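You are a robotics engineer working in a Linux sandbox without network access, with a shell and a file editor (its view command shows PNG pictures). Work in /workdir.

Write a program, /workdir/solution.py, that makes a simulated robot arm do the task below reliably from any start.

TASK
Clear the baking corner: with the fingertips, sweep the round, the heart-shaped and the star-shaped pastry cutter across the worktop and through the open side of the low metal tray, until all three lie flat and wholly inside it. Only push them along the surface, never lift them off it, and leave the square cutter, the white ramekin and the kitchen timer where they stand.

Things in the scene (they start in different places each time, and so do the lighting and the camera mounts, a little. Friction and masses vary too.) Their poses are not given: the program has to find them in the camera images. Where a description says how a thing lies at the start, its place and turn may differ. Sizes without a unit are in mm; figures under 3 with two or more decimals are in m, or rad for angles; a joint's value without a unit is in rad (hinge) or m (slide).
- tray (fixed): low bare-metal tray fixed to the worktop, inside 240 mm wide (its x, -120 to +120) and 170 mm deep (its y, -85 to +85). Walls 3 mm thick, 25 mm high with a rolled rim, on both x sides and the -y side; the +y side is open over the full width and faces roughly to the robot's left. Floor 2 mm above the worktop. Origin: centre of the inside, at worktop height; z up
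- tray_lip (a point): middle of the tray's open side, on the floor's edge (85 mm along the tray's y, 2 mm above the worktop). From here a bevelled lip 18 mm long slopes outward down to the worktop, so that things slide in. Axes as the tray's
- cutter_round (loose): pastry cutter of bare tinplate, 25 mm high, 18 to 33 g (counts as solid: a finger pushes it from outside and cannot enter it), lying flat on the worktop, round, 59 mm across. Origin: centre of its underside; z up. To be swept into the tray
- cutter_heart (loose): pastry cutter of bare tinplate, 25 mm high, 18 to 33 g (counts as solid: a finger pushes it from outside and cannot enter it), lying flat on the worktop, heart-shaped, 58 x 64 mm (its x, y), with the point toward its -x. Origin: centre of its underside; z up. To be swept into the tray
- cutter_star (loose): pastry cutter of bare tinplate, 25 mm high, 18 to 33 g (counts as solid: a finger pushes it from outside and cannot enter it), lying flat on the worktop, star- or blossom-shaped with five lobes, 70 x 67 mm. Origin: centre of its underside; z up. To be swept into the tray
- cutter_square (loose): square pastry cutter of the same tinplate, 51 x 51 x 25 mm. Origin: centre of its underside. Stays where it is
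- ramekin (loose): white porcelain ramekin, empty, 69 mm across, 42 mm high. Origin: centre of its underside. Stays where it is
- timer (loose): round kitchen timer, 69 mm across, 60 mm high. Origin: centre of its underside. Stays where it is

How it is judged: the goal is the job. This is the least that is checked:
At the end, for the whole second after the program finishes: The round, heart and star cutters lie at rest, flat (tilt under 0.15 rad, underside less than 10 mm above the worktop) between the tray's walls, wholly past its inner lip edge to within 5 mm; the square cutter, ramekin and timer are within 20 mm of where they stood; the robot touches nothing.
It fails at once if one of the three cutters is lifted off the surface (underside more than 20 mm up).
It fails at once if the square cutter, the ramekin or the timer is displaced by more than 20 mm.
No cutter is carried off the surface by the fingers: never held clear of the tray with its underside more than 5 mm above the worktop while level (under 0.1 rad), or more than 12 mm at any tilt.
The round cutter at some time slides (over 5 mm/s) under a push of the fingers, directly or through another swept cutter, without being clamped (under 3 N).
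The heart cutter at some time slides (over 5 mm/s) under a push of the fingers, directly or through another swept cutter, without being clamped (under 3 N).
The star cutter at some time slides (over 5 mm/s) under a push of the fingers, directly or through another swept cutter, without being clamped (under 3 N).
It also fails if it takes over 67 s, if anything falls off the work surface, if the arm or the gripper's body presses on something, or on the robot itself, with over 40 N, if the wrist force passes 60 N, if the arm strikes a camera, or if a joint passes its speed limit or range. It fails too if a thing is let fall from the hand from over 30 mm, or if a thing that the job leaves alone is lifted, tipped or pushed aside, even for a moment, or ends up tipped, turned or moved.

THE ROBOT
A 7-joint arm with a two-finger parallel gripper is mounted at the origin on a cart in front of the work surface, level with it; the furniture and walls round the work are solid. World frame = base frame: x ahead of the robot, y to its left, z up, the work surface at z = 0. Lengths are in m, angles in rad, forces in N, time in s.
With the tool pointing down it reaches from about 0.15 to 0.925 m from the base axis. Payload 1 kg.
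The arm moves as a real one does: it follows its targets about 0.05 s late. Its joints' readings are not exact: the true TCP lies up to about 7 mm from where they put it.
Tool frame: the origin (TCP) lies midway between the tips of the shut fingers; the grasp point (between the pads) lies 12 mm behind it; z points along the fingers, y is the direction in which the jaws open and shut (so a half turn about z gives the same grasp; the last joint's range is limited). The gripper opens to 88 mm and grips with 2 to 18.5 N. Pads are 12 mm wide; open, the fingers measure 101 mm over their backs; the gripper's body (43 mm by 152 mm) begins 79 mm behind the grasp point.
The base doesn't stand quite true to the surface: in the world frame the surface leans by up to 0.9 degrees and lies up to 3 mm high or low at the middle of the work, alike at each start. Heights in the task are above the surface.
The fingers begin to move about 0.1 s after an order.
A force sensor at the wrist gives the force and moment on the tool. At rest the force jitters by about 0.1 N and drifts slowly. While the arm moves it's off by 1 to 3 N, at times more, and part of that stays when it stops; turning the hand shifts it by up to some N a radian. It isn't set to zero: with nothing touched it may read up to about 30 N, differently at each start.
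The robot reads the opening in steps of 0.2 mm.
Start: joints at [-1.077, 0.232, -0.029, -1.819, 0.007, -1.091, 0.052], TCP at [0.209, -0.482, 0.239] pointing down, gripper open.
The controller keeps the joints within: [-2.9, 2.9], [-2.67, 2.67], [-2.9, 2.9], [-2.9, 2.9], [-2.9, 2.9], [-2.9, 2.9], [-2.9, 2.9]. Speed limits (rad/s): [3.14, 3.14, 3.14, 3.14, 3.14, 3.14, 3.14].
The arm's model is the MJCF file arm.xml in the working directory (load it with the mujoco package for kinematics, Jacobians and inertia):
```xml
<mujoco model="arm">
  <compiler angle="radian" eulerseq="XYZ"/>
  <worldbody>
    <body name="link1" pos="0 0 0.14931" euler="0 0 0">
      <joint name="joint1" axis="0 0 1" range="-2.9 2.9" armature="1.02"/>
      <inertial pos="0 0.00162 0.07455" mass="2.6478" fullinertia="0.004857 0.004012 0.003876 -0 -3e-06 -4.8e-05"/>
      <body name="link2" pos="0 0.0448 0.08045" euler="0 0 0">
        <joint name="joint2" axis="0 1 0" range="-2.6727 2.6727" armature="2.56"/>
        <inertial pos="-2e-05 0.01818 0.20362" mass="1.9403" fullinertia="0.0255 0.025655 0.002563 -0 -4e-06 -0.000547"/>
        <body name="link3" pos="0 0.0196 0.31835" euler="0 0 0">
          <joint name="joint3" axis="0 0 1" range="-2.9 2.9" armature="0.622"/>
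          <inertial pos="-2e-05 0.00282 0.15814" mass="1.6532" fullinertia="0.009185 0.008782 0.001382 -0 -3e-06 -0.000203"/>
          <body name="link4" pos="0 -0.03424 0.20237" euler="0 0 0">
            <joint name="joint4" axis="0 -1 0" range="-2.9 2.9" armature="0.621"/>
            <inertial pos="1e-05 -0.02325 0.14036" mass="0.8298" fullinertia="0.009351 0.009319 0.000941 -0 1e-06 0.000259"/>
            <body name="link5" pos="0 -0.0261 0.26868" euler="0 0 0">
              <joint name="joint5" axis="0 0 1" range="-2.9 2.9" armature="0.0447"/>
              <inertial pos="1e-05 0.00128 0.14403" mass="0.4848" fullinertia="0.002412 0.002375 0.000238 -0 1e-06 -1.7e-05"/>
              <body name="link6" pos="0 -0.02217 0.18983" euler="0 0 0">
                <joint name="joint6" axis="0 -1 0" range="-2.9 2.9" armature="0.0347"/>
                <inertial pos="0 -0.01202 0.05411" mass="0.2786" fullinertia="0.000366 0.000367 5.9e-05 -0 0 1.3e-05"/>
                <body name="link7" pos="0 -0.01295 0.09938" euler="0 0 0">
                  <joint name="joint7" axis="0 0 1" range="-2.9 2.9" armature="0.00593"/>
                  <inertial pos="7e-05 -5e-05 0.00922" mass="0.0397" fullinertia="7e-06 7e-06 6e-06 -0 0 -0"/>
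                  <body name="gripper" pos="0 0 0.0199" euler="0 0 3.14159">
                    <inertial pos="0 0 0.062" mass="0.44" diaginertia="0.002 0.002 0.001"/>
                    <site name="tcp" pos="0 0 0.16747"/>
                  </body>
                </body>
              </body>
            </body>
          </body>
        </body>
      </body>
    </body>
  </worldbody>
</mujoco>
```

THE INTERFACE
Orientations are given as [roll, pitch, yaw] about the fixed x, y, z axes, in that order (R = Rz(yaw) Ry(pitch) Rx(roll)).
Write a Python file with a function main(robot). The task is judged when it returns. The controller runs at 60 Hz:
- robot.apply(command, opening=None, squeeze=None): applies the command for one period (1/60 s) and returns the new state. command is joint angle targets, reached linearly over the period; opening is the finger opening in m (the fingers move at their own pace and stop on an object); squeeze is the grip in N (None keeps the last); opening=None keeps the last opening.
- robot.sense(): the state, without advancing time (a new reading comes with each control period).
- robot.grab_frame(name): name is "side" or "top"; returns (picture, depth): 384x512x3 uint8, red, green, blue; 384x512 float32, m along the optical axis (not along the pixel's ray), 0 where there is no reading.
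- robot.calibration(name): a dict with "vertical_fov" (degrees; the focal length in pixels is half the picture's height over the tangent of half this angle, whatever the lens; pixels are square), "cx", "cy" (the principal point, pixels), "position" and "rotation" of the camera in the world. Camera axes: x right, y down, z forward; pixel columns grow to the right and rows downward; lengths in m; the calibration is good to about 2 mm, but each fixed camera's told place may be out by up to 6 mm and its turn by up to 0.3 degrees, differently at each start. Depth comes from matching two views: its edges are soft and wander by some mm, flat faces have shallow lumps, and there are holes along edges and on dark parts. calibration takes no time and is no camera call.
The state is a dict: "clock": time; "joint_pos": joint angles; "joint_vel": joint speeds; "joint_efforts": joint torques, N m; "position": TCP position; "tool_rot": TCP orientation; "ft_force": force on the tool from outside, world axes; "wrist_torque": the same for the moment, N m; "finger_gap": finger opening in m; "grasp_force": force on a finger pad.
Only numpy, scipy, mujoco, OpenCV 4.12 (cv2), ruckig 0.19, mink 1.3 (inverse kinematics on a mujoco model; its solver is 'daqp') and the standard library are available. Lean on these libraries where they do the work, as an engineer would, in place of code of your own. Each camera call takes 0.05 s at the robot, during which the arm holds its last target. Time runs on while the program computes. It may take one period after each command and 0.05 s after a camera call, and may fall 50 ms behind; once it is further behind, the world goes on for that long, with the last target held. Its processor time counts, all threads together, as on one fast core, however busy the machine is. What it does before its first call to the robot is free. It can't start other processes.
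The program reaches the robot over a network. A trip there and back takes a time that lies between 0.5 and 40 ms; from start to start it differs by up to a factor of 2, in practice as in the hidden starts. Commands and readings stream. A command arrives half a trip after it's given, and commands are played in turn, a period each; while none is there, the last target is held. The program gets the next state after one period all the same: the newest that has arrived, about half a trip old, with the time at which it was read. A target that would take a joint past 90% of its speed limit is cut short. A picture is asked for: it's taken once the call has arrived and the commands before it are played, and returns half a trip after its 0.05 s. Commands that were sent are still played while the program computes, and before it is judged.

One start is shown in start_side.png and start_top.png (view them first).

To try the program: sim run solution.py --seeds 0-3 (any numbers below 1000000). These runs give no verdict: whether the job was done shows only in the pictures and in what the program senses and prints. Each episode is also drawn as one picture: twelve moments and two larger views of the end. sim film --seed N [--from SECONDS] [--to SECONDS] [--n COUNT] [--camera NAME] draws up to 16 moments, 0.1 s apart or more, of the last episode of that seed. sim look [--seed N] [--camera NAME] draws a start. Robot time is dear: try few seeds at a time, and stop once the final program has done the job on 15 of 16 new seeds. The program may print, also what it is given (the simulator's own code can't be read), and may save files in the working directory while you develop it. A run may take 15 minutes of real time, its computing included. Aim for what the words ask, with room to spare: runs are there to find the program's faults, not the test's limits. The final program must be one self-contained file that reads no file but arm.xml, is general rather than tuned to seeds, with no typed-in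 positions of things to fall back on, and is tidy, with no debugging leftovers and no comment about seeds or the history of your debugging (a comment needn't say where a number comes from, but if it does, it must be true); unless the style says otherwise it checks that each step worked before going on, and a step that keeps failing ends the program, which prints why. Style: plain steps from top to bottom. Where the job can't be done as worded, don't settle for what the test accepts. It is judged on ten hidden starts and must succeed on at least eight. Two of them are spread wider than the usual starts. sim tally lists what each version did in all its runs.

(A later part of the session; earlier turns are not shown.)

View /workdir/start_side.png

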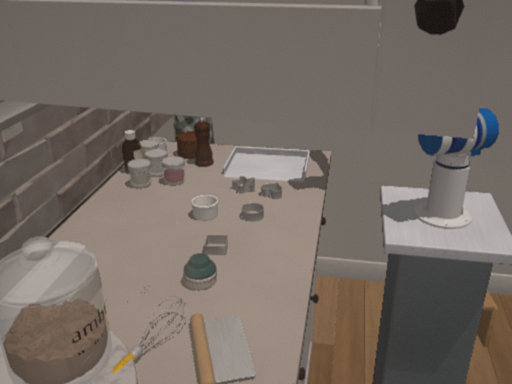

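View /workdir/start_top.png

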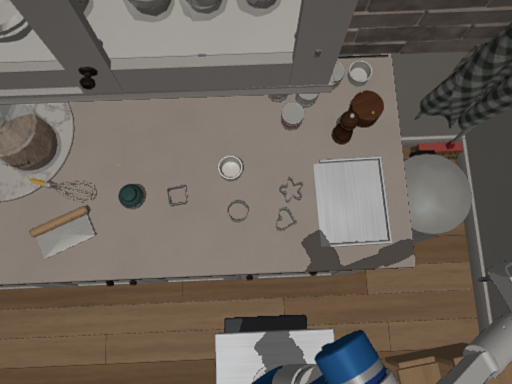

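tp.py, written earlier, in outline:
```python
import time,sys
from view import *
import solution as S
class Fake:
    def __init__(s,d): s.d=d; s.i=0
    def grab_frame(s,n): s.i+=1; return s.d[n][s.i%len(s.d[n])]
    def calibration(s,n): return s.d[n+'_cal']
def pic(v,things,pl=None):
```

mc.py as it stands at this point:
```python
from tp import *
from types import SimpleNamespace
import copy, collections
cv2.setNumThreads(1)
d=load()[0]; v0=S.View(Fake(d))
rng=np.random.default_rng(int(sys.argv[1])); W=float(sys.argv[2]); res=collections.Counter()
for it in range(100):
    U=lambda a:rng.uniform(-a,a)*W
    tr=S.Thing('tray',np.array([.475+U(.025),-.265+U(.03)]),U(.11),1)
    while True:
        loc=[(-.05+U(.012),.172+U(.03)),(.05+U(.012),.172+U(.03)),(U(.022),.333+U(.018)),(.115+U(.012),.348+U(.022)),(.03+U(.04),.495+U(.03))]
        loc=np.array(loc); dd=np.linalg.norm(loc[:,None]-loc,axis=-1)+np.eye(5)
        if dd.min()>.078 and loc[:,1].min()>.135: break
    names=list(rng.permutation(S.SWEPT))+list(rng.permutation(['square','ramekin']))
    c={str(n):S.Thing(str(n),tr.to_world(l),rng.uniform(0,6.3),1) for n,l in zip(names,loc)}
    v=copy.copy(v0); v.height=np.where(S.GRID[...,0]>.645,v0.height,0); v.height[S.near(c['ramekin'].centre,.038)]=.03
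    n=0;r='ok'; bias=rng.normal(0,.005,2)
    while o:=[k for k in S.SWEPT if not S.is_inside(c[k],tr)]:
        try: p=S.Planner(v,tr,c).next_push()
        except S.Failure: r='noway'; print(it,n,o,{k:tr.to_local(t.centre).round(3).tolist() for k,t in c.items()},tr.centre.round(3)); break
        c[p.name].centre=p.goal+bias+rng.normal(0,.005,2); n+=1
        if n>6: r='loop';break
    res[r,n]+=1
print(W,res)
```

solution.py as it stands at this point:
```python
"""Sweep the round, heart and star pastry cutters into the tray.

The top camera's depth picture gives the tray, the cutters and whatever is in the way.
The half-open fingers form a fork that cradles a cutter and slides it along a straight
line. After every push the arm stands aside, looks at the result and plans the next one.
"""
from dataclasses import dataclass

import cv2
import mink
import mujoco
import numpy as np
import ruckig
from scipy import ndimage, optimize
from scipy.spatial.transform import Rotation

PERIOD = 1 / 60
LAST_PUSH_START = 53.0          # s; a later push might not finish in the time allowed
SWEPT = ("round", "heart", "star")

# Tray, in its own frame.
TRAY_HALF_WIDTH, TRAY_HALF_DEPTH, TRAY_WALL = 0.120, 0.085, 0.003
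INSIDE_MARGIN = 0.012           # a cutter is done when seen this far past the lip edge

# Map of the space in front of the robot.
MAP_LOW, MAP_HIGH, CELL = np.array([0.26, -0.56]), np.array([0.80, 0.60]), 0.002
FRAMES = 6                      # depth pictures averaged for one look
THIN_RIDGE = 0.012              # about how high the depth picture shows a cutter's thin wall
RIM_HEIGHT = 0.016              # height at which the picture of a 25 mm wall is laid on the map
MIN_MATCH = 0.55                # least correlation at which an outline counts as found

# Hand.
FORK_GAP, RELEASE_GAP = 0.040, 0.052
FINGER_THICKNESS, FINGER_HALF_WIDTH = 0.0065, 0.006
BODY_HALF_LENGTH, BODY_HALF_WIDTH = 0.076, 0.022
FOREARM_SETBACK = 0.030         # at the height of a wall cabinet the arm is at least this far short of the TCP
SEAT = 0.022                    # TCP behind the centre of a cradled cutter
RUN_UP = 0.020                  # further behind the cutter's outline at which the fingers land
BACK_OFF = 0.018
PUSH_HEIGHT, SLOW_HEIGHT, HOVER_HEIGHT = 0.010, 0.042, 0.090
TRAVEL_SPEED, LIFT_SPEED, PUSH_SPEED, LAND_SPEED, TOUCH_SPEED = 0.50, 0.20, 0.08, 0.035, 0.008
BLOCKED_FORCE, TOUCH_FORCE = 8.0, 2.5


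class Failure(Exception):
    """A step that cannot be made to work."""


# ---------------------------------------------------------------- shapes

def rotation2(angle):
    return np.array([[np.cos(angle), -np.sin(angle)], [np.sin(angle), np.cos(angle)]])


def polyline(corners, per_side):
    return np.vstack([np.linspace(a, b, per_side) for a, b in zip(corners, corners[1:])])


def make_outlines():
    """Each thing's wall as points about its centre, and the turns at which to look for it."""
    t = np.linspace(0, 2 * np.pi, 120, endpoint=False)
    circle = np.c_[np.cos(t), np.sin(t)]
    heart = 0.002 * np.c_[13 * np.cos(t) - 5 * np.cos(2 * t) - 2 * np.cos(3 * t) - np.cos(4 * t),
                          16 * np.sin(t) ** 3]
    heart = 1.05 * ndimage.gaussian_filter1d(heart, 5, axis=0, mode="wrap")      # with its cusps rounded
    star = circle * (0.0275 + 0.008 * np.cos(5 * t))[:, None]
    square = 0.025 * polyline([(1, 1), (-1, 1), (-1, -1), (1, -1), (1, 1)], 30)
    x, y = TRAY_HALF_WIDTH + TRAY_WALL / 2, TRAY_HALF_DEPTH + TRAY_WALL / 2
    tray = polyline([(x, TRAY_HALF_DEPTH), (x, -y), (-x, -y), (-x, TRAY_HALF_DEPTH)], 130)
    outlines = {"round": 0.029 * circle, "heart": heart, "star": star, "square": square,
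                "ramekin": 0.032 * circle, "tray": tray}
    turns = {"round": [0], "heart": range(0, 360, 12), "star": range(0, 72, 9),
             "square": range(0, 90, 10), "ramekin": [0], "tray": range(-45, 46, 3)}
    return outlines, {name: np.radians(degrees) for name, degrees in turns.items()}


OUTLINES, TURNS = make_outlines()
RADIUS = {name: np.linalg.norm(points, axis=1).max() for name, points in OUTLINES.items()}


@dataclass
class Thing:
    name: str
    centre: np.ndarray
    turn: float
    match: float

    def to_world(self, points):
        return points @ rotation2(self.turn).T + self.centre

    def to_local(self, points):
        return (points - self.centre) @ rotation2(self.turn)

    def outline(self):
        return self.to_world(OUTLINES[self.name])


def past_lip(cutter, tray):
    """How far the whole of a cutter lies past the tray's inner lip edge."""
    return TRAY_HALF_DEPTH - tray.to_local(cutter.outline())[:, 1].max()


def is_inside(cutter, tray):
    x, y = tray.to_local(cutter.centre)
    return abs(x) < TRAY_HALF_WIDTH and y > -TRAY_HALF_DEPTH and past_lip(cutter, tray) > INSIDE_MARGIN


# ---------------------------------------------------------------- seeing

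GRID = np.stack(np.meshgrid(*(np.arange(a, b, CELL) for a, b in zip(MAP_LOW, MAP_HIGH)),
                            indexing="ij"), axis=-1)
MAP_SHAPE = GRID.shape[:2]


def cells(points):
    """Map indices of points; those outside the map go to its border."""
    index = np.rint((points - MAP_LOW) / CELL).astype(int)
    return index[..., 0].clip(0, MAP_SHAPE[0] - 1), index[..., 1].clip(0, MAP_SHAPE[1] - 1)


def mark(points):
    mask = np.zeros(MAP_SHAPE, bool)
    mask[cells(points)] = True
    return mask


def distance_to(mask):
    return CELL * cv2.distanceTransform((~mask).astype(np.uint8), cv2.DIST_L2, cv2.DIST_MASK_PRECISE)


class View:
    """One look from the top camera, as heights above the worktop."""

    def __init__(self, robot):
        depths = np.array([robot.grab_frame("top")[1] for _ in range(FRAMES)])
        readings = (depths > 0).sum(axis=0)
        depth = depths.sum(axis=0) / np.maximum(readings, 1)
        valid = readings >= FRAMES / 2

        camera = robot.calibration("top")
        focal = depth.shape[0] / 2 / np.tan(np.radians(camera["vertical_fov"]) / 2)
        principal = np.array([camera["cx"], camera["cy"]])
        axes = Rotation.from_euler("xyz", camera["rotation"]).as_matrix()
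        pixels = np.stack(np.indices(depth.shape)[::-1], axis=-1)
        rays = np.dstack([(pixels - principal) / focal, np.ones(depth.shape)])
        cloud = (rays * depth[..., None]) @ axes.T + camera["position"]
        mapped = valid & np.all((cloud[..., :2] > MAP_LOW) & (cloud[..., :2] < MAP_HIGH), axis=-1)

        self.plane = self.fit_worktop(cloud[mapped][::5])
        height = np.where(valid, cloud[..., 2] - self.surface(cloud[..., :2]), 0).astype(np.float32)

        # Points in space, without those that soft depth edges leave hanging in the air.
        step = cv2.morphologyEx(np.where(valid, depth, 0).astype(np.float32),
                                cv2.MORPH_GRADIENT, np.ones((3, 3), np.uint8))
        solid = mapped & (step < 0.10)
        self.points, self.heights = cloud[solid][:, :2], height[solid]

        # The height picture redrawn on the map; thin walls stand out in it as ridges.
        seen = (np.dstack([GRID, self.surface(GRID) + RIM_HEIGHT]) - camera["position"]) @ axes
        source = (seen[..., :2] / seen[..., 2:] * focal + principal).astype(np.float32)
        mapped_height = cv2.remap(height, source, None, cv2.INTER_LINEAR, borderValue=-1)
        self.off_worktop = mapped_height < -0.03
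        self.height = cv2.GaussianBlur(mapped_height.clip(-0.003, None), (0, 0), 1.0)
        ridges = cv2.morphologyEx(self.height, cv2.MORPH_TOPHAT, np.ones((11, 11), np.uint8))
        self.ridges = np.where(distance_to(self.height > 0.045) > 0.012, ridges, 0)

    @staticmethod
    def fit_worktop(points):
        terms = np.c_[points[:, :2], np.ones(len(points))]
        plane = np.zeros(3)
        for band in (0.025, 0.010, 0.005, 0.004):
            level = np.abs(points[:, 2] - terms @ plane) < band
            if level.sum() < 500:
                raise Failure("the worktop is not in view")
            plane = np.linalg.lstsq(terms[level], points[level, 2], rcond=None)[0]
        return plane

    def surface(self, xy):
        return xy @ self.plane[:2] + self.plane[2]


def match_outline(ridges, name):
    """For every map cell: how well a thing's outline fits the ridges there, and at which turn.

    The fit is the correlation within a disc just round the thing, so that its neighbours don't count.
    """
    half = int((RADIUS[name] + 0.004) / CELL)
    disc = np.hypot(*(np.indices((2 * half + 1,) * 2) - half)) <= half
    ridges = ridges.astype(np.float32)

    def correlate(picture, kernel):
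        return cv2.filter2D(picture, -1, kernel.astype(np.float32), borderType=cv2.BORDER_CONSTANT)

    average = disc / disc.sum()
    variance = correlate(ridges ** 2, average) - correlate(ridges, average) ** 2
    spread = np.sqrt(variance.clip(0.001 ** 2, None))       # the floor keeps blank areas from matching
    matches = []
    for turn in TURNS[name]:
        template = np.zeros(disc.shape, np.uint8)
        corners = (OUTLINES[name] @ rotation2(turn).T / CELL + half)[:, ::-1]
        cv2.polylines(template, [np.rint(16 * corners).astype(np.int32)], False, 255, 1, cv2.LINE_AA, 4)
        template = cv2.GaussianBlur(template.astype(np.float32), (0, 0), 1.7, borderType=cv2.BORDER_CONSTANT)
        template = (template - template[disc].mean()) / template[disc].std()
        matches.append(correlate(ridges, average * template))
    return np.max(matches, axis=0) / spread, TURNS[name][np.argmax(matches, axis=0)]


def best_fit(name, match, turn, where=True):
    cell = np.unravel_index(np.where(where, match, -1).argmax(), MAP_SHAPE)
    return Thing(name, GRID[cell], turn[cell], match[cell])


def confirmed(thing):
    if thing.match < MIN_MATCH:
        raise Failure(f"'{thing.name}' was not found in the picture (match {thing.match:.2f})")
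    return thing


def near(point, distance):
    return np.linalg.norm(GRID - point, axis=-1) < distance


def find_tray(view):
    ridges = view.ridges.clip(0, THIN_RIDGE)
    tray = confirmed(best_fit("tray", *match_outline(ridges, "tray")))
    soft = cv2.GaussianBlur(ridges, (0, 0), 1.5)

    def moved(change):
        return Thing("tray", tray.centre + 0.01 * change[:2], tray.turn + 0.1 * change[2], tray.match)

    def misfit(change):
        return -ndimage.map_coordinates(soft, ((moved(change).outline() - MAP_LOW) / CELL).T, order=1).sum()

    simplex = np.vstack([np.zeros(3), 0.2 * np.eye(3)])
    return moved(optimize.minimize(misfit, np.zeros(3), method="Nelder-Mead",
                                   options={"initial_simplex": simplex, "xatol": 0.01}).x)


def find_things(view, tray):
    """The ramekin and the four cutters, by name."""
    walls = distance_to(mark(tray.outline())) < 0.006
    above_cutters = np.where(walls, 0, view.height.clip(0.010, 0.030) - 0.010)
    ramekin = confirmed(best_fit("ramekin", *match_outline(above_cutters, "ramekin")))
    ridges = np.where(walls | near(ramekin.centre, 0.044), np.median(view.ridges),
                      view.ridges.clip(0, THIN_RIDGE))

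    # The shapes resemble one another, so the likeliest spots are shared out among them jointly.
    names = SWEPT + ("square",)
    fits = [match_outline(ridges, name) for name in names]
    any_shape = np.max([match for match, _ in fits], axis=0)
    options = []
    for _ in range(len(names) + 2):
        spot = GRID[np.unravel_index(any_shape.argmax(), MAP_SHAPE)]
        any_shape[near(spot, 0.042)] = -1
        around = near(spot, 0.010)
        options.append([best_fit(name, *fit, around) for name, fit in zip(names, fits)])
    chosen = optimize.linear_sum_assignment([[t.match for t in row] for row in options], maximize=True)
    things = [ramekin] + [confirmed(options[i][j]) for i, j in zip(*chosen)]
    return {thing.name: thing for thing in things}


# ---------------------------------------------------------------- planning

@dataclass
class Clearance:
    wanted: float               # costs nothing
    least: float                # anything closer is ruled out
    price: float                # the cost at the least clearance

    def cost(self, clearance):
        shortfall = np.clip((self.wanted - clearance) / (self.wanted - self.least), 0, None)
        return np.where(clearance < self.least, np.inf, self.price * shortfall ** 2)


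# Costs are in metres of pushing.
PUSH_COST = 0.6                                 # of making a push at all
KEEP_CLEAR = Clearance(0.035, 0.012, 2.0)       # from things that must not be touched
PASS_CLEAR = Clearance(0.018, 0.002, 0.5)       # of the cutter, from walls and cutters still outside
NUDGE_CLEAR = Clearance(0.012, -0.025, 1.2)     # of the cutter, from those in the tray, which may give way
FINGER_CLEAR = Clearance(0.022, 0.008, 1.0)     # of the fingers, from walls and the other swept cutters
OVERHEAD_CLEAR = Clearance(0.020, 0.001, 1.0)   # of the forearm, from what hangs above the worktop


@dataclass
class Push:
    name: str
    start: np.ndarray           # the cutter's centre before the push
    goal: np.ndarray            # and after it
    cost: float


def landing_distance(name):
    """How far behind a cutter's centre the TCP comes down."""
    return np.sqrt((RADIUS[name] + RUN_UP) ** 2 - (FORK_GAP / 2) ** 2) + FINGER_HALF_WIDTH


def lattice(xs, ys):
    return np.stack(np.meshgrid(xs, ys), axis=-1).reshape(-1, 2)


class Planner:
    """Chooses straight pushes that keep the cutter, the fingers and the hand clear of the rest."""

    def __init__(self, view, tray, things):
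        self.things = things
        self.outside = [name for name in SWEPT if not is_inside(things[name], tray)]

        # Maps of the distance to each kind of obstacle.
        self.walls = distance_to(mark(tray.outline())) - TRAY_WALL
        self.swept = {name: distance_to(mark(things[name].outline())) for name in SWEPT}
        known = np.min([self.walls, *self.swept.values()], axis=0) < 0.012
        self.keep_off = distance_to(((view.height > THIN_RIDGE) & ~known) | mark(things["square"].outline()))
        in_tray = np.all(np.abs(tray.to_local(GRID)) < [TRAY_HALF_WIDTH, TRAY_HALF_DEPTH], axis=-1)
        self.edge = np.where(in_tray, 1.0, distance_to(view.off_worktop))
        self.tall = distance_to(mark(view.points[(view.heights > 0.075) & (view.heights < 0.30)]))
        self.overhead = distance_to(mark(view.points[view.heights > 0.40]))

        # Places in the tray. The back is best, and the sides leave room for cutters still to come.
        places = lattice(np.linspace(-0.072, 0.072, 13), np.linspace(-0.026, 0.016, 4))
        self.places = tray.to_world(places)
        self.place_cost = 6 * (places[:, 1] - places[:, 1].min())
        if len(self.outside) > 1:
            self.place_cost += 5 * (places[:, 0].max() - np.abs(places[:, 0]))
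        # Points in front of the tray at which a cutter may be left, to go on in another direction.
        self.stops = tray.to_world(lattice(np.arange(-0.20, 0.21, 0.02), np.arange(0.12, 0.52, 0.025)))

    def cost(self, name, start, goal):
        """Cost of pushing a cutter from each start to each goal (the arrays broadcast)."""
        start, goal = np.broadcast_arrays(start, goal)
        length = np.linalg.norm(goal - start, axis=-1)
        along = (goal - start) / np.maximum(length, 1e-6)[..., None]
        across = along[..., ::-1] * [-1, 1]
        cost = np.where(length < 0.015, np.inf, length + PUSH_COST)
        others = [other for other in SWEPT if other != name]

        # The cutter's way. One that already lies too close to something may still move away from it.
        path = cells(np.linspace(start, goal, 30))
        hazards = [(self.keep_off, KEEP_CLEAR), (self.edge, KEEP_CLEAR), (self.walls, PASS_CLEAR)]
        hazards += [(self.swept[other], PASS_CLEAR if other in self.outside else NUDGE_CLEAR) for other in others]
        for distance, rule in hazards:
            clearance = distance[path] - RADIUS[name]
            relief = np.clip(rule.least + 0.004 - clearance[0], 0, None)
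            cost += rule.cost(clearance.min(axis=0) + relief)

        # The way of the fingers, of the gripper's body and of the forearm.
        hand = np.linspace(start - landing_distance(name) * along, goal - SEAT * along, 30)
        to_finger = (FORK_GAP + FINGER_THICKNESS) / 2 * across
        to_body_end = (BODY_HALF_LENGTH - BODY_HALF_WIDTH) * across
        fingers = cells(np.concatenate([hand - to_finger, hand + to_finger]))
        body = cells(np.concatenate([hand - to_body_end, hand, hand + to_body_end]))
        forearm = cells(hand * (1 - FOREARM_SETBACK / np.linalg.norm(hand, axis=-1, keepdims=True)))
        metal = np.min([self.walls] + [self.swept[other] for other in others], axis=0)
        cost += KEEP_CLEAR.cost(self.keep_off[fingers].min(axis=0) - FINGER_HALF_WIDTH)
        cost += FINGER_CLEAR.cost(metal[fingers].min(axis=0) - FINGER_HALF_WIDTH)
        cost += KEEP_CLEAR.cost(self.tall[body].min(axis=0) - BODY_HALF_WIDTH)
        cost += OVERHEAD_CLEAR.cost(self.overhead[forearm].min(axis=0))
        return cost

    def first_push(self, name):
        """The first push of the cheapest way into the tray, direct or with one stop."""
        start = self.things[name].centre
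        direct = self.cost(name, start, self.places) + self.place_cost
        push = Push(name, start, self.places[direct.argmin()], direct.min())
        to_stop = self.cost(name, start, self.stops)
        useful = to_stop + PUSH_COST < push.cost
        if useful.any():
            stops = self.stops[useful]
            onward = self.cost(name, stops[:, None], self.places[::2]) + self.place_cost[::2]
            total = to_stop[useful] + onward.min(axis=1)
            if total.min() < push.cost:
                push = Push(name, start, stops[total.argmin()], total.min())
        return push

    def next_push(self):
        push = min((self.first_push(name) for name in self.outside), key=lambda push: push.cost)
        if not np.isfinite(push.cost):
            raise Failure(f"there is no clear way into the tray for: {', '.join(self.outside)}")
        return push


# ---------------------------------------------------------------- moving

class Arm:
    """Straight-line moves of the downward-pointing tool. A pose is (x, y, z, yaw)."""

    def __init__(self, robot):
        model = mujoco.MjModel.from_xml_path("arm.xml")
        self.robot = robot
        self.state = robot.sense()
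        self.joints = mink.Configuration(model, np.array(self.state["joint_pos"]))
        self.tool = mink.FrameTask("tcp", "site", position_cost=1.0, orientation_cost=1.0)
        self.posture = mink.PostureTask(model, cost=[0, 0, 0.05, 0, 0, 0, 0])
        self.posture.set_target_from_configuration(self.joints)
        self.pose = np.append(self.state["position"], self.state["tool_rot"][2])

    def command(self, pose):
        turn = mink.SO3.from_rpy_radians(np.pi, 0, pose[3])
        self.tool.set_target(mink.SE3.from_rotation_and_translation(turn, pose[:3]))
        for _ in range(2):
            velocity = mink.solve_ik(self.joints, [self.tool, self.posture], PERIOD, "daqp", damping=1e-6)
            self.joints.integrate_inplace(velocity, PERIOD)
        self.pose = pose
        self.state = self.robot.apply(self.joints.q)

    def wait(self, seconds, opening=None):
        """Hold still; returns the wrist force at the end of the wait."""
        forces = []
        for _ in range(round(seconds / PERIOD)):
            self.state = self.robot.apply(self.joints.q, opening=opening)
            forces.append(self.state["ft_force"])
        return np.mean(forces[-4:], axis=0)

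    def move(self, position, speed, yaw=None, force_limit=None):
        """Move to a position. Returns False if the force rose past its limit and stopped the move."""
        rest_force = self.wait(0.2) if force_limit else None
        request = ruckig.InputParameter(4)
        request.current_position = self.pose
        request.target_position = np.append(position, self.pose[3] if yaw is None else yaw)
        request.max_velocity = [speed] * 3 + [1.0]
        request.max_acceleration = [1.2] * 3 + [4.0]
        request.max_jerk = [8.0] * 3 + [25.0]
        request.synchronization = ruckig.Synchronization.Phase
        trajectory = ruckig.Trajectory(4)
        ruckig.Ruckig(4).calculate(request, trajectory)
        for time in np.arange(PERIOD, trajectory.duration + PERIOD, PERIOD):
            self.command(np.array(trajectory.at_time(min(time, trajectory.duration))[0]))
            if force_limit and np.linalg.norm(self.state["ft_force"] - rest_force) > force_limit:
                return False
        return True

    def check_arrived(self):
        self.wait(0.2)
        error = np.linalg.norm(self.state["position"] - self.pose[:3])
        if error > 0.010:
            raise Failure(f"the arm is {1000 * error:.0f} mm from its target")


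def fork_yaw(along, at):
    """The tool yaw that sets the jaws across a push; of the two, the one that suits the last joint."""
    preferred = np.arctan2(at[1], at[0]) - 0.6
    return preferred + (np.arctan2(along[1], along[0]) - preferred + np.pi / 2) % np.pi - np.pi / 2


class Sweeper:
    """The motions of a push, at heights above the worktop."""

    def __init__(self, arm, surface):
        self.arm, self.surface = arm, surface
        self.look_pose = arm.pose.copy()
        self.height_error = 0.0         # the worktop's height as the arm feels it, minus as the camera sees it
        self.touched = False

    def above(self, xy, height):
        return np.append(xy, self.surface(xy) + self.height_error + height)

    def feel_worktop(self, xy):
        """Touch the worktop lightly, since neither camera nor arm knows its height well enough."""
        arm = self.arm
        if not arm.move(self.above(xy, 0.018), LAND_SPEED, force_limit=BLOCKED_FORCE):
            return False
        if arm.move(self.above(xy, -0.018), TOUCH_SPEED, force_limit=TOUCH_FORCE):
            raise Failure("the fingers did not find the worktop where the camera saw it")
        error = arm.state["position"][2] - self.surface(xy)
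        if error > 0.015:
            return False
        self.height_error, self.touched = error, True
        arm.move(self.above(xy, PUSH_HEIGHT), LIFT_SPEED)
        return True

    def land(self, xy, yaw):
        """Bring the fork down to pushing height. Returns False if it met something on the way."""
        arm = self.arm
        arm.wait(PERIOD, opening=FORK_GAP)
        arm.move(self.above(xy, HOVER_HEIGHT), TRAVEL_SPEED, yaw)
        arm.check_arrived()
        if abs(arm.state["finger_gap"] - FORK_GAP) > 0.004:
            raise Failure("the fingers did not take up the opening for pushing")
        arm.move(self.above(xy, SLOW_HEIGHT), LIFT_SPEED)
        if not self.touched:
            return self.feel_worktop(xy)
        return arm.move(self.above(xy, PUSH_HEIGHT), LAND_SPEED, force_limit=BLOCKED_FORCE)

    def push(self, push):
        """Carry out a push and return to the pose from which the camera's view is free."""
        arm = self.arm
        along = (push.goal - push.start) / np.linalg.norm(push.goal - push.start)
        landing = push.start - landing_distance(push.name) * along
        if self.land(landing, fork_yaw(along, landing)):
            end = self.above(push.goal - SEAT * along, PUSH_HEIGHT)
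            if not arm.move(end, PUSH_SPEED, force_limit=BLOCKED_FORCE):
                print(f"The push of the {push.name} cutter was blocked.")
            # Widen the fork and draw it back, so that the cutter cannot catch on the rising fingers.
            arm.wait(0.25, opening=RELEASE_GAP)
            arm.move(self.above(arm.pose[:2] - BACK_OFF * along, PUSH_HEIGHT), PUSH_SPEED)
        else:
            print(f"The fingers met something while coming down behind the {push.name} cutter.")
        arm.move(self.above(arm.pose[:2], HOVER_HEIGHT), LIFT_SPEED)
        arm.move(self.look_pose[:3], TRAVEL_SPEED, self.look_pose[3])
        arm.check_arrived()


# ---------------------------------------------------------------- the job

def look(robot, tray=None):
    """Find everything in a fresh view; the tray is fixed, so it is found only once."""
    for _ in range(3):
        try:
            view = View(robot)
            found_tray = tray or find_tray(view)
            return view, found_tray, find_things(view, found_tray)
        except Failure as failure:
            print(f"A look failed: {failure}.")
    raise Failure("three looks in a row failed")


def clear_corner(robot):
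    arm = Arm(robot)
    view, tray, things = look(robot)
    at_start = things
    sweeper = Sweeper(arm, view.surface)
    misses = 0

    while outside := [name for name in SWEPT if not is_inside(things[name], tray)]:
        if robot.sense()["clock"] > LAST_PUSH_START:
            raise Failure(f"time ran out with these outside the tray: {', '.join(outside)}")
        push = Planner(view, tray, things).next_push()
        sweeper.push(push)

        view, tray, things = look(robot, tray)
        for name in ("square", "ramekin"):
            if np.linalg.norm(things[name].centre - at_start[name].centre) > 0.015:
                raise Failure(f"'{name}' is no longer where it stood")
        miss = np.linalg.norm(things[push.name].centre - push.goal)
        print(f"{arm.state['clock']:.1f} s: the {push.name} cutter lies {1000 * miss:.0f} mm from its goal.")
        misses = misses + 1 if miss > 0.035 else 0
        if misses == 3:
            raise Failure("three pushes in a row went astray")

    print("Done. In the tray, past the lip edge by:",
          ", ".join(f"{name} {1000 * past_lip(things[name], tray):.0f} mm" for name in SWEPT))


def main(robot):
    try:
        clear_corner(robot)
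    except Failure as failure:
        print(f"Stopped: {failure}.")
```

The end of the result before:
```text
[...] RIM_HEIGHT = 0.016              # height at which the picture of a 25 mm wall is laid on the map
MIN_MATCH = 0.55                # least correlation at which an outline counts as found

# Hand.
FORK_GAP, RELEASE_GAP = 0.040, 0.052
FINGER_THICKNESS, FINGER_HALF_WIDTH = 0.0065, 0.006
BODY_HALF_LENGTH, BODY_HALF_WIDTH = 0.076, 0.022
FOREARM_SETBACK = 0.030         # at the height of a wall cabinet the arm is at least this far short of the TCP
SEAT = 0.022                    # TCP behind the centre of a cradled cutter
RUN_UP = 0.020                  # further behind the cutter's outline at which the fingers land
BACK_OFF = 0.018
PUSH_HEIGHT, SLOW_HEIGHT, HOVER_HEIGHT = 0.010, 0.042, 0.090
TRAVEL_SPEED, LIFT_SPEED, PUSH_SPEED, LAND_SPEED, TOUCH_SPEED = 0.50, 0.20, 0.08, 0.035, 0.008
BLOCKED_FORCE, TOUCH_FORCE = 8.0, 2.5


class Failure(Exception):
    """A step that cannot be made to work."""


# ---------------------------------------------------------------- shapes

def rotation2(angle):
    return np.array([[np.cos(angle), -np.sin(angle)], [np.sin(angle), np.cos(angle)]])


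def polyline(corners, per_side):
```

```bash
cd /workdir; cat > mill.py <<'E'
from tp import *
import mujoco
D=load()
for d in D[:3]:
    for n in('top','side'):
        dep=np.median([f[1] for f in d[n]],0); P=cloud(d[n+'_cal'],dep)[dep>0]
        P=P[(np.hypot(P[:,0]-.68,P[:,1]+.21)<.045)]
        print(n,[(z,np.percentile(P[m,0],[1,99]).round(3).tolist(),np.percentile(P[m,1],[1,99]).round(3).tolist()) for z in(.03,.06,.09,.12) if (m:=(abs(P[:,2]-z)<.015)).sum()>3])
for fn in sorted(glob.glob('logs/*.pkl')):
    d=pickle.load(open(fn,'rb')); v=S.View(Fake(d)); m=(v.heights>.075)&(v.heights<.3)&(v.points[:,1]<-.1)&(v.points[:,0]>.6)&(v.points[:,0]<.72); T=v.points[m]; top=v.points[m&(v.heights>.11)].mean(0)
    best=1
    for q,s in d['log']:
        p=s['position']
        if p[2]>.06: continue
        l=np.abs((top-p[:2])@S.rotation2(s['tool_rot'][2]))-[.0215,.076]; best=min(best,np.linalg.norm(l.clip(0)))
    print(top.round(3),'min x of tall',T[:,0].min().round(3),'body to mill axis',round(best,3))
cv2.imwrite('a.png',cv2.resize(D[0]['side'][0][0][100:200,150:260,::-1],None,fx=8,fy=8,interpolation=cv2.INTER_CUBIC))
E
python mill.py
```

View /workdir/a.png

```text
top [(0.03, [0.665, 0.718], [-0.249, -0.195]), (0.06, [0.669, 0.702], [-0.241, -0.199]), (0.09, [0.67, 0.721], [-0.242, -0.197]), (0.12, [0.67, 0.712], [-0.242, -0.197])]
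side [(0.03, [0.669, 0.72], [-0.243, -0.199]), (0.06, [0.674, 0.717], [-0.242, -0.202]), (0.09, [0.677, 0.715], [-0.233, -0.202]), (0.12, [0.677, 0.71], [-0.25, -0.202])]
top [(0.03, [0.664, 0.722], [-0.253, -0.202]), (0.06, [0.667, 0.708], [-0.248, -0.204]), (0.09, [0.671, 0.704], [-0.253, -0.21]), (0.12, [0.67, 0.719], [-0.252, -0.208])]
side [(0.03, [0.667, 0.718], [-0.236, -0.197]), (0.06, [0.674, 0.715], [-0.24, -0.199]), (0.09, [0.68, 0.715], [-0.235, -0.205]), (0.12, [0.675, 0.709], [-0.228, -0.202])]
top [(0.03, [0.671, 0.72], [-0.25, -0.196]), (0.06, [0.673, 0.714], [-0.244, -0.2]), (0.09, [0.678, 0.716], [-0.244, -0.204]), (0.12, [0.677, 0.72], [-0.248, -0.204])]
side [(0.03, [0.68, 0.724], [-0.24, -0.189]), (0.06, [0.687, 0.723], [-0.23, -0.195]), (0.09, [0.684, 0.721], [-0.234, -0.196]), (0.12, [0.685, 0.719], [-0.239, -0.196])]
[ 0.686 -0.215] min x of tall 0.669 body to mill axis 0.077
[ 0.692 -0.224] min x of tall 0.673 body to mill axis 0.093
[ 0.686 -0.215] min x of tall 0.669 body to mill axis 0.081
[ 0.689 -0.226] min x of tall 0.67 body to mill axis 0.097
[ 0.693 -0.222] min x of tall 0.677 body to mill axis 0.062
[ 0.684 -0.223] min x of tall 0.666 body to mill axis 0.081
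[ 0.688 -0.223] min x of tall 0.67 body to mill axis 0.089
[ 0.692 -0.224] min x of tall 0.673 body to mill axis 0.07
[ 0.692 -0.221] min x of tall 0.674 body to mill axis 0.06
[ 0.689 -0.226] min x of tall 0.672 body to mill axis 0.058
[ 0.69  -0.222] min x of tall 0.673 body to mill axis 0.054
[ 0.694 -0.22 ] min x of tall 0.678 body to mill axis 0.079
```

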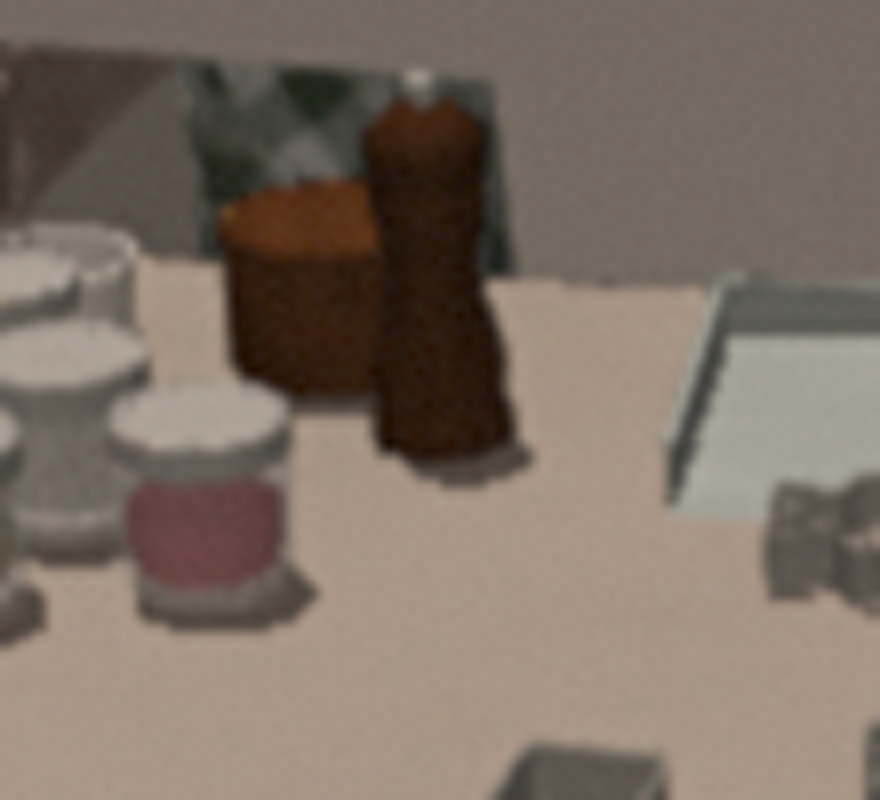

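```bash
cd /workdir; python - <<'E'
s=open('solution.py').read()
def rep(a,b):
    global s
    assert s.count(a)==1,a
    s=s.replace(a,b)
rep("KEEP_CLEAR.cost(self.tall","BODY_CLEAR.cost(self.tall")
rep("OVERHEAD_CLEAR = ","BODY_CLEAR = Clearance(0.035, 0.020, 1.5)       # of the gripper's body, from tall things\nOVERHEAD_CLEAR = ")
rep("# further behind the cutter's outline at which the fingers land","# gap between the landing fingers and the circle round a cutter")
rep("Returns False if the force rose past its limit and stopped the move.","Returns False if the force rose past its limit and stopped the move.")
open('solution.py','w').write(s)
E
(python mc.py 1 1.5 & python mc.py 2 2.2 & wait) | grep Counter; sim run solution.py --seeds 100-107
```

```text
1.5 Counter({('ok', 3): 93, ('ok', 4): 7})
2.2 Counter({('ok', 3): 71, ('ok', 4): 21, ('ok', 5): 5, ('noway', 2): 2, ('ok', 6): 1})
seed 100: ran (38.63 s, 2.46 s of it while the program computed)
  peaks (forces smoothed over 0.04 s; joint_speed as a share of its limit): {'wrist_N': 4.45, 'joint_speed': 0.69}
  printed:
    13.1 s: the round cutter lies 8 mm from its goal.
    23.7 s: the heart cutter lies 5 mm from its goal.
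    36.4 s: the star cutter lies 13 mm from its goal.
    Done. In the tray, past the lip edge by: round 90 mm, heart 82 mm, star 68 mm
seed 101: ran (38.13 s, 2.32 s of it while the program computed)
  peaks (forces smoothed over 0.04 s; joint_speed as a share of its limit): {'wrist_N': 5.0, 'joint_speed': 0.67}
  printed:
    13.0 s: the heart cutter lies 10 mm from its goal.
    23.8 s: the star cutter lies 6 mm from its goal.
    35.9 s: the round cutter lies 5 mm from its goal.
    Done. In the tray, past the lip edge by: round 41 mm, heart 89 mm, star 74 mm
seed 102: ran (38.58 s, 2.2 s of it while the program computed)
  peaks (forces smoothed over 0.04 s; joint_speed as a share of its limit): {'wrist_N': 5.74, 'joint_speed': 0.69}
  printed:
    14.0 s: the round cutter lies 10 mm from its goal.
    24.2 s: the star cutter lies 5 mm from its goal.
    36.4 s: the heart cutter lies 13 mm from its goal.
    Done. In the tray, past the lip edge by: round 77 mm, heart 57 mm, star 76 mm
seed 103: ran (37.95 s, 2.39 s of it while the program computed)
  peaks (forces smoothed over 0.04 s; joint_speed as a share of its limit): {'wrist_N': 7.98, 'joint_speed': 0.69}
  printed:
    12.7 s: the round cutter lies 12 mm from its goal.
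    23.2 s: the heart cutter lies 10 mm from its goal.
    35.7 s: the star cutter lies 5 mm from its goal.
    Done. In the tray, past the lip edge by: round 71 mm, heart 79 mm, star 36 mm
seed 104: ran (38.41 s, 2.21 s of it while the program computed)
  peaks (forces smoothed over 0.04 s; joint_speed as a share of its limit): {'wrist_N': 5.87, 'joint_speed': 0.74}
  printed:
    13.1 s: the round cutter lies 2 mm from its goal.
    23.8 s: the star cutter lies 11 mm from its goal.
    36.2 s: the heart cutter lies 7 mm from its goal.
    Done. In the tray, past the lip edge by: round 82 mm, heart 51 mm, star 73 mm
seed 105: ran (38.45 s, 2.36 s of it while the program computed)
  peaks (forces smoothed over 0.04 s; joint_speed as a share of its limit): {'wrist_N': 6.99, 'joint_speed': 0.65}
  printed:
    13.4 s: the heart cutter lies 8 mm from its goal.
    23.9 s: the star cutter lies 18 mm from its goal.
    36.2 s: the round cutter lies 11 mm from its goal.
    Done. In the tray, past the lip edge by: round 45 mm, heart 80 mm, star 62 mm
seed 106: ran (36.93 s, 2.25 s of it while the program computed)
  peaks (forces smoothed over 0.04 s; joint_speed as a share of its limit): {'wrist_N': 6.23, 'joint_speed': 0.67}
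  printed:
    12.7 s: the star cutter lies 8 mm from its goal.
    22.6 s: the round cutter lies 3 mm from its goal.
    34.7 s: the heart cutter lies 9 mm from its goal.
    Done. In the tray, past the lip edge by: round 85 mm, heart 64 mm, star 87 mm
seed 107: ran (37.53 s, 2.24 s of it while the program computed)
  peaks (forces smoothed over 0.04 s; joint_speed as a share of its limit): {'wrist_N': 7.85, 'joint_speed': 0.64}
  printed:
    12.3 s: the round cutter lies 8 mm from its goal.
    23.0 s: the heart cutter lies 7 mm from its goal.
    35.3 s: the star cutter lies 11 mm from its goal.
    Done. In the tray, past the lip edge by: round 89 mm, heart 76 mm, star 56 mm
seed 100 drawn, picture: /workdir/pics/film_28_100.png
seed 101 drawn, picture: /workdir/pics/film_28_101.png
seed 102 drawn, picture: /workdir/pics/film_28_102.png
seed 103 drawn, picture: /workdir/pics/film_28_103.png
seed 104 drawn, picture: /workdir/pics/film_28_104.png
seed 105 drawn, picture: /workdir/pics/film_28_105.png
seed 106 drawn, picture: /workdir/pics/film_28_106.png
seed 107 drawn, picture: /workdir/pics/film_28_107.png
8 run
```

```bash
cd /workdir; sim run solution.py --seeds 108-115 | grep -v drawn; python - <<'E'
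import cv2,glob,numpy as np
for k,r in enumerate((range(100,108),range(108,116))):
    o=[]
    for s in r:
        im=cv2.imread(sorted(glob.glob(f'pics/film_*_{s}.png'))[-1])
        a=cv2.resize(im[40:200,60:230],None,fx=1.5,fy=1.5); b=cv2.resize(im[675+80:675+400,600+120:600+460],(255,240)); c=cv2.resize(im[675+110:675+330,110:510],(436,240))
        t=np.hstack([a,b,c]); cv2.putText(t,str(s),(5,20),0,.7,(0,255,255),2); o.append(t)
    cv2.imwrite('ab'[k]+'.png',np.vstack([np.hstack(o[i:i+2]) for i in (0,2,4,6)]))
E
```

View /workdir/a.png

View /workdir/b.png

```text
seed 108: ran (38.23 s, 2.22 s of it while the program computed)
  peaks (forces smoothed over 0.04 s; joint_speed as a share of its limit): {'wrist_N': 7.55, 'joint_speed': 0.69}
  printed:
    13.3 s: the round cutter lies 8 mm from its goal.
    23.8 s: the heart cutter lies 12 mm from its goal.
    36.0 s: the star cutter lies 10 mm from its goal.
    Done. In the tray, past the lip edge by: round 87 mm, heart 68 mm, star 50 mm
seed 109: ran (38.99 s, 2.25 s of it while the program computed)
  peaks (forces smoothed over 0.04 s; joint_speed as a share of its limit): {'wrist_N': 7.02, 'joint_speed': 0.7}
  printed:
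    13.3 s: the round cutter lies 10 mm from its goal.
    24.3 s: the heart cutter lies 9 mm from its goal.
    36.8 s: the star cutter lies 9 mm from its goal.
    Done. In the tray, past the lip edge by: round 92 mm, heart 90 mm, star 56 mm
seed 110: ran (38.8 s, 2.12 s of it while the program computed)
  peaks (forces smoothed over 0.04 s; joint_speed as a share of its limit): {'wrist_N': 4.69, 'joint_speed': 0.71}
  printed:
    13.4 s: the round cutter lies 8 mm from its goal.
    24.1 s: the star cutter lies 8 mm from its goal.
    36.6 s: the heart cutter lies 7 mm from its goal.
    Done. In the tray, past the lip edge by: round 82 mm, heart 61 mm, star 71 mm
seed 111: ran (37.04 s, 2.23 s of it while the program computed)
  peaks (forces smoothed over 0.04 s; joint_speed as a share of its limit): {'wrist_N': 8.48, 'joint_speed': 0.67}
  printed:
    12.3 s: the star cutter lies 12 mm from its goal.
    22.5 s: the heart cutter lies 11 mm from its goal.
    34.8 s: the round cutter lies 6 mm from its goal.
    Done. In the tray, past the lip edge by: round 59 mm, heart 99 mm, star 89 mm
seed 112: ran (39.42 s, 2.31 s of it while the program computed)
  peaks (forces smoothed over 0.04 s; joint_speed as a share of its limit): {'wrist_N': 7.94, 'joint_speed': 0.72}
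  printed:
    13.6 s: the star cutter lies 16 mm from its goal.
    24.4 s: the round cutter lies 10 mm from its goal.
    37.1 s: the heart cutter lies 6 mm from its goal.
    Done. In the tray, past the lip edge by: round 74 mm, heart 38 mm, star 67 mm
seed 113: ran (37.83 s, 2.29 s of it while the program computed)
  peaks (forces smoothed over 0.04 s; joint_speed as a share of its limit): {'wrist_N': 7.07, 'joint_speed': 0.67}
  printed:
    13.0 s: the heart cutter lies 17 mm from its goal.
    23.7 s: the star cutter lies 7 mm from its goal.
    35.6 s: the round cutter lies 11 mm from its goal.
    Done. In the tray, past the lip edge by: round 37 mm, heart 85 mm, star 73 mm
seed 114: ran (38.25 s, 2.38 s of it while the program computed)
  peaks (forces smoothed over 0.04 s; joint_speed as a share of its limit): {'wrist_N': 5.97, 'joint_speed': 0.65}
  printed:
    13.1 s: the round cutter lies 8 mm from its goal.
    23.5 s: the heart cutter lies 12 mm from its goal.
    36.0 s: the star cutter lies 13 mm from its goal.
    Done. In the tray, past the lip edge by: round 88 mm, heart 70 mm, star 74 mm
seed 115: ran (38.21 s, 2.38 s of it while the program computed)
  peaks (forces smoothed over 0.04 s; joint_speed as a share of its limit): {'wrist_N': 8.28, 'joint_speed': 0.62}
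  printed:
    13.4 s: the star cutter lies 8 mm from its goal.
    23.8 s: the heart cutter lies 7 mm from its goal.
    36.0 s: the round cutter lies 0 mm from its goal.
    Done. In the tray, past the lip edge by: round 54 mm, heart 88 mm, star 76 mm
8 run
```

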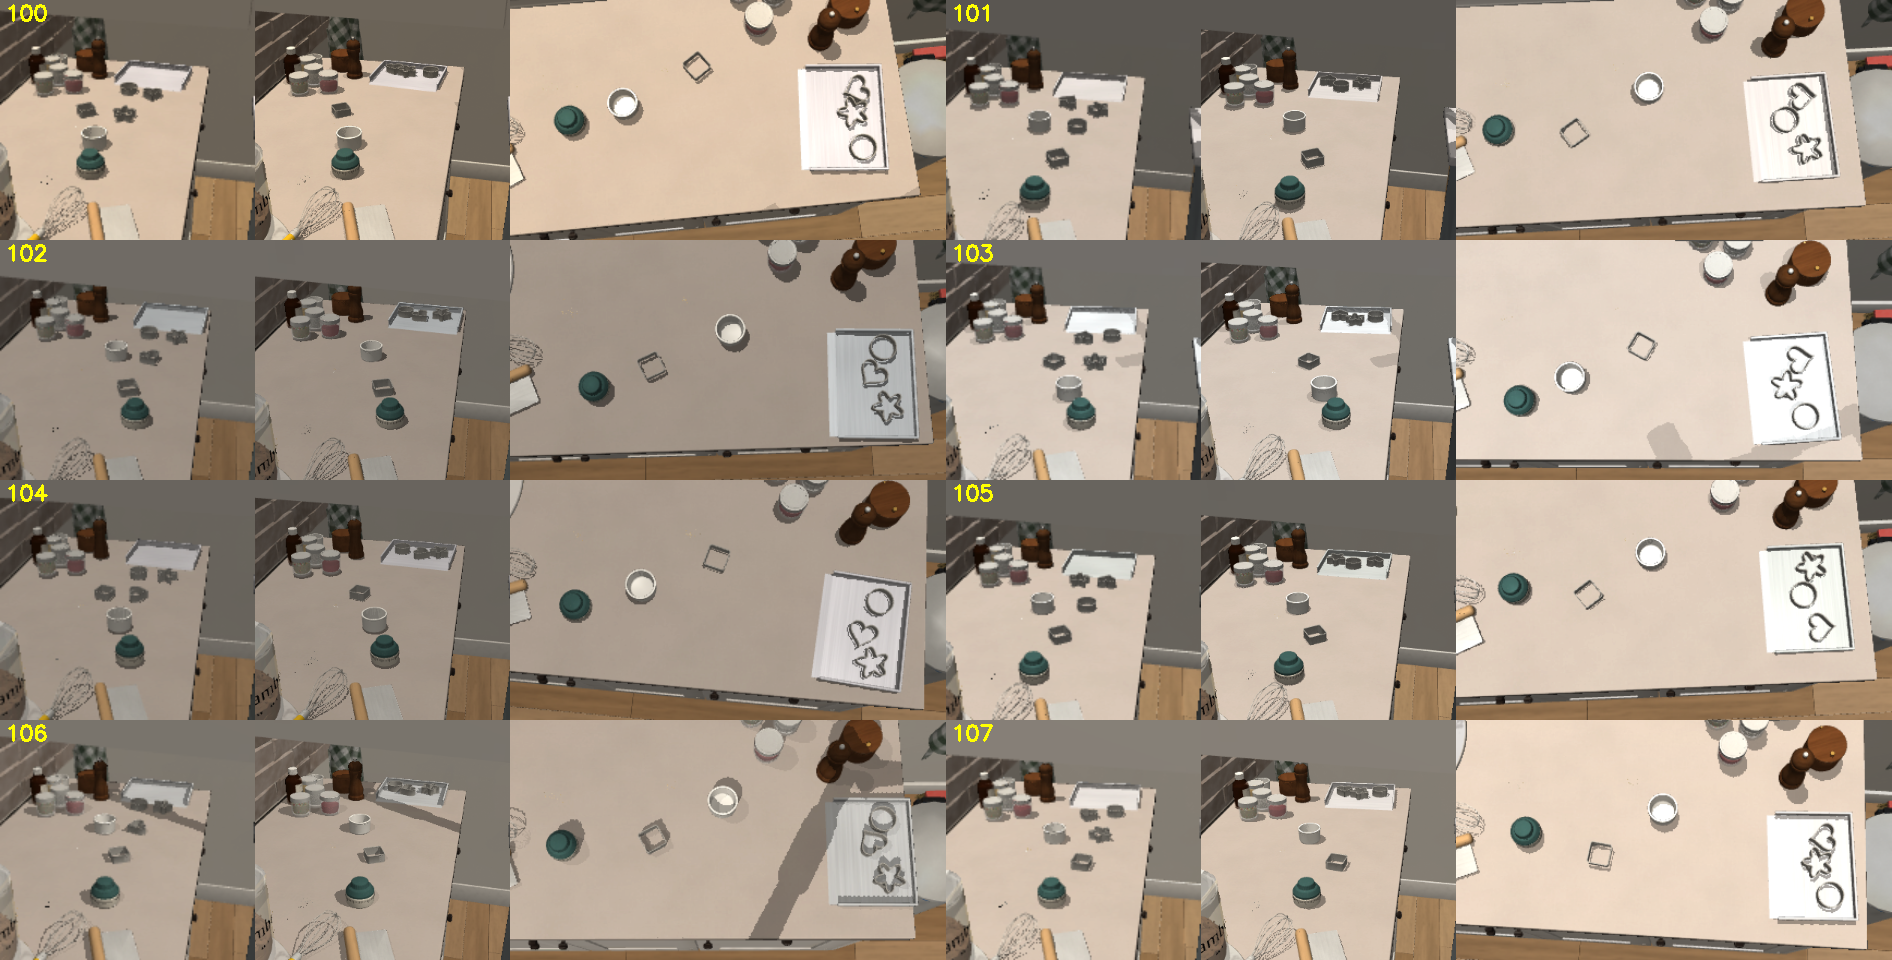

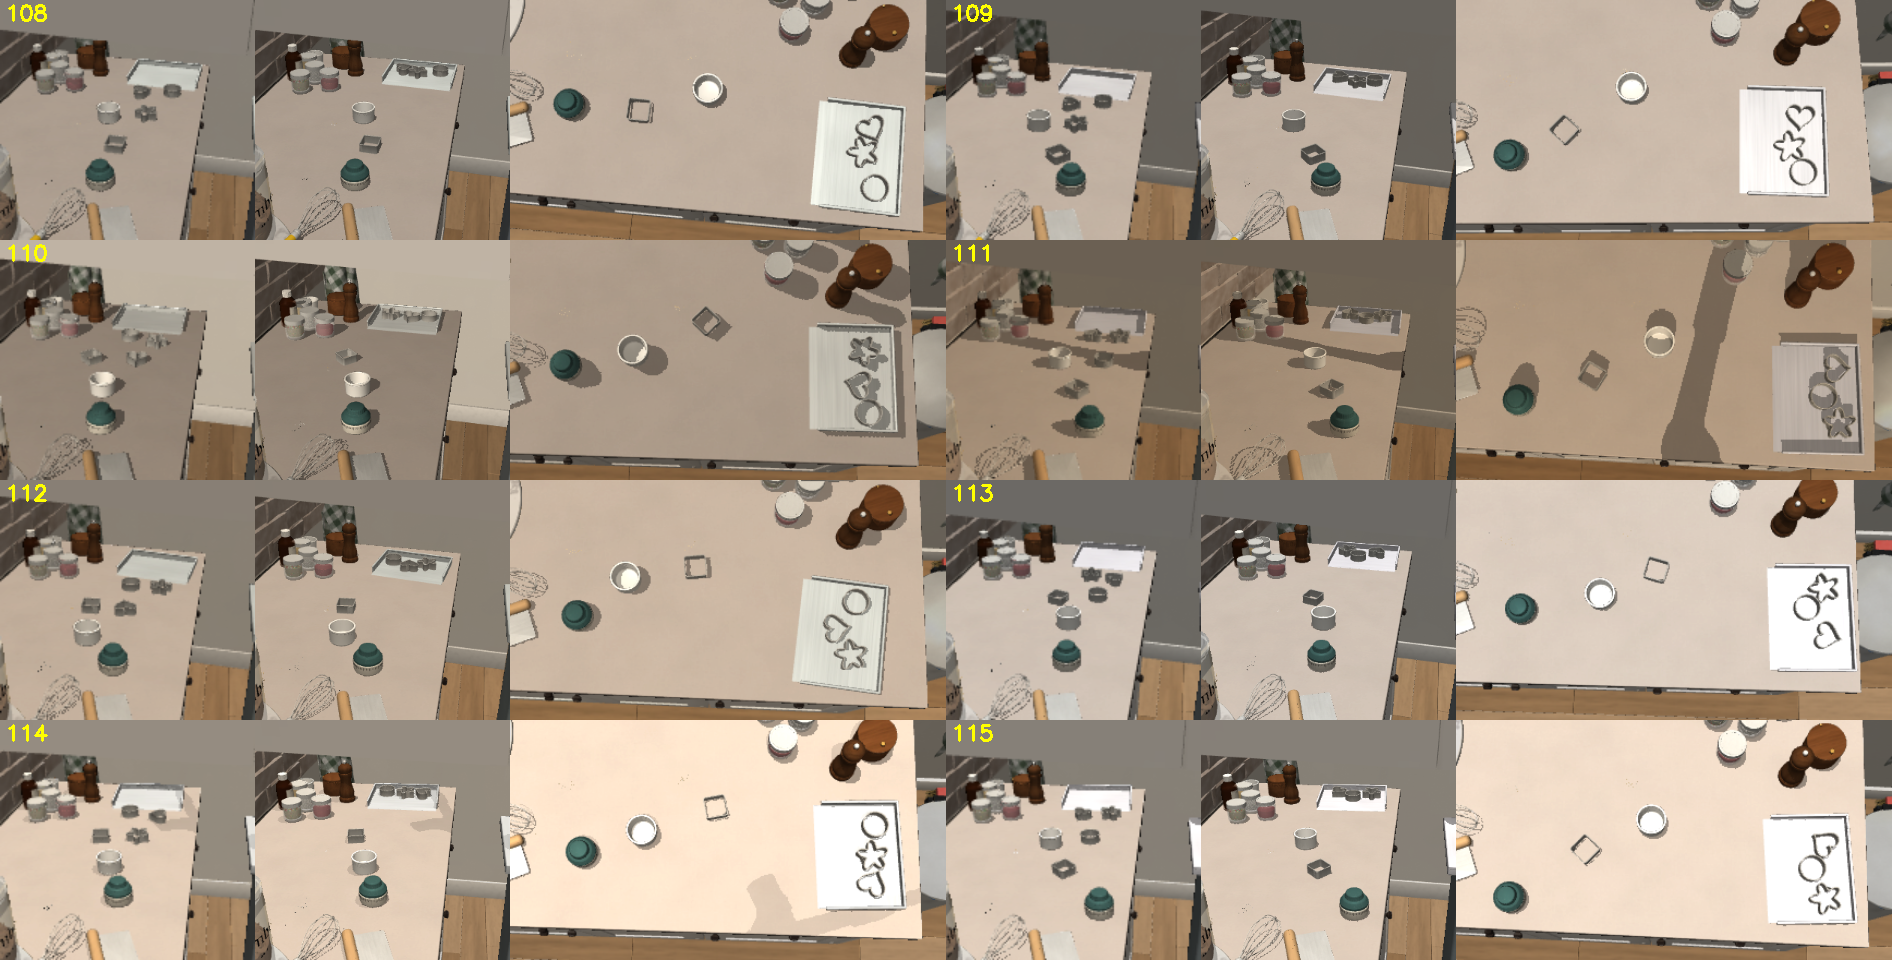

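```bash
cd /workdir; sim tally; mkdir -p dev_files; mv al.py dev.py force.txt grab.py mc.py mill.py mm.py rk.py tp.py v1.py v2.py view.py wrap.txt z.py z2.py a.png b.png data logs dev_files/; grep -niE "seed|debug|open\(|pickle" solution.py; sed -n '/the job$/,$p' solution.py; wc -l solution.py
```

```text
version 1, grab.py: 8 runs, on seeds 0-7; peak wrist force 0 N, highest fall 0 mm, largest shift of a thing to be left alone 0 mm
version 2, dev.py: 2 runs, on seeds 0-1; peak wrist force 8 N, highest fall 0 mm, largest shift of a thing to be left alone 0 mm
version 3, dev.py: 4 runs, on seeds 1-4; peak wrist force 7 N, highest fall 0 mm, largest shift of a thing to be left alone 0 mm
version 4, dev.py: 4 runs, on seeds 5-8; peak wrist force 7 N, highest fall 0 mm, largest shift of a thing to be left alone 0 mm
version 5, dev.py: 2 runs, on seeds 9-10; peak wrist force 6 N, highest fall 0 mm, largest shift of a thing to be left alone 0 mm
version 6, solution.py as it stands: 16 runs, on seeds 100-115; peak wrist force 8 N, highest fall 0 mm, largest shift of a thing to be left alone 0 mm
# ---------------------------------------------------------------- the job

def look(robot, tray=None):
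    """Find everything in a fresh view; the tray is fixed, so it is found only once."""
    for _ in range(3):
        try:
            view = View(robot)
            found_tray = tray or find_tray(view)
            return view, found_tray, find_things(view, found_tray)
        except Failure as failure:
            print(f"A look failed: {failure}.")
    raise Failure("three looks in a row failed")


def clear_corner(robot):
    arm = Arm(robot)
    view, tray, things = look(robot)
    at_start = things
    sweeper = Sweeper(arm, view.surface)
    misses = 0

    while outside := [name for name in SWEPT if not is_inside(things[name], tray)]:
        if robot.sense()["clock"] > LAST_PUSH_START:
            raise Failure(f"time ran out with these outside the tray: {', '.join(outside)}")
        push = Planner(view, tray, things).next_push()
        sweeper.push(push)

        view, tray, things = look(robot, tray)
        for name in ("square", "ramekin"):
            if np.linalg.norm(things[name].centre - at_start[name].centre) > 0.015:
                raise Failure(f"'{name}' is no longer where it stood")
        miss = np.linalg.norm(things[push.name].centre - push.goal)
        print(f"{arm.state['clock']:.1f} s: the {push.name} cutter lies {1000 * miss:.0f} mm from its goal.")
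        misses = misses + 1 if miss > 0.035 else 0
        if misses == 3:
            raise Failure("three pushes in a row went astray")

    print("Done. In the tray, past the lip edge by:",
          ", ".join(f"{name} {1000 * past_lip(things[name], tray):.0f} mm" for name in SWEPT))


def main(robot):
    try:
        clear_corner(robot)
    except Failure as failure:
        print(f"Stopped: {failure}.")
548 solution.py
```

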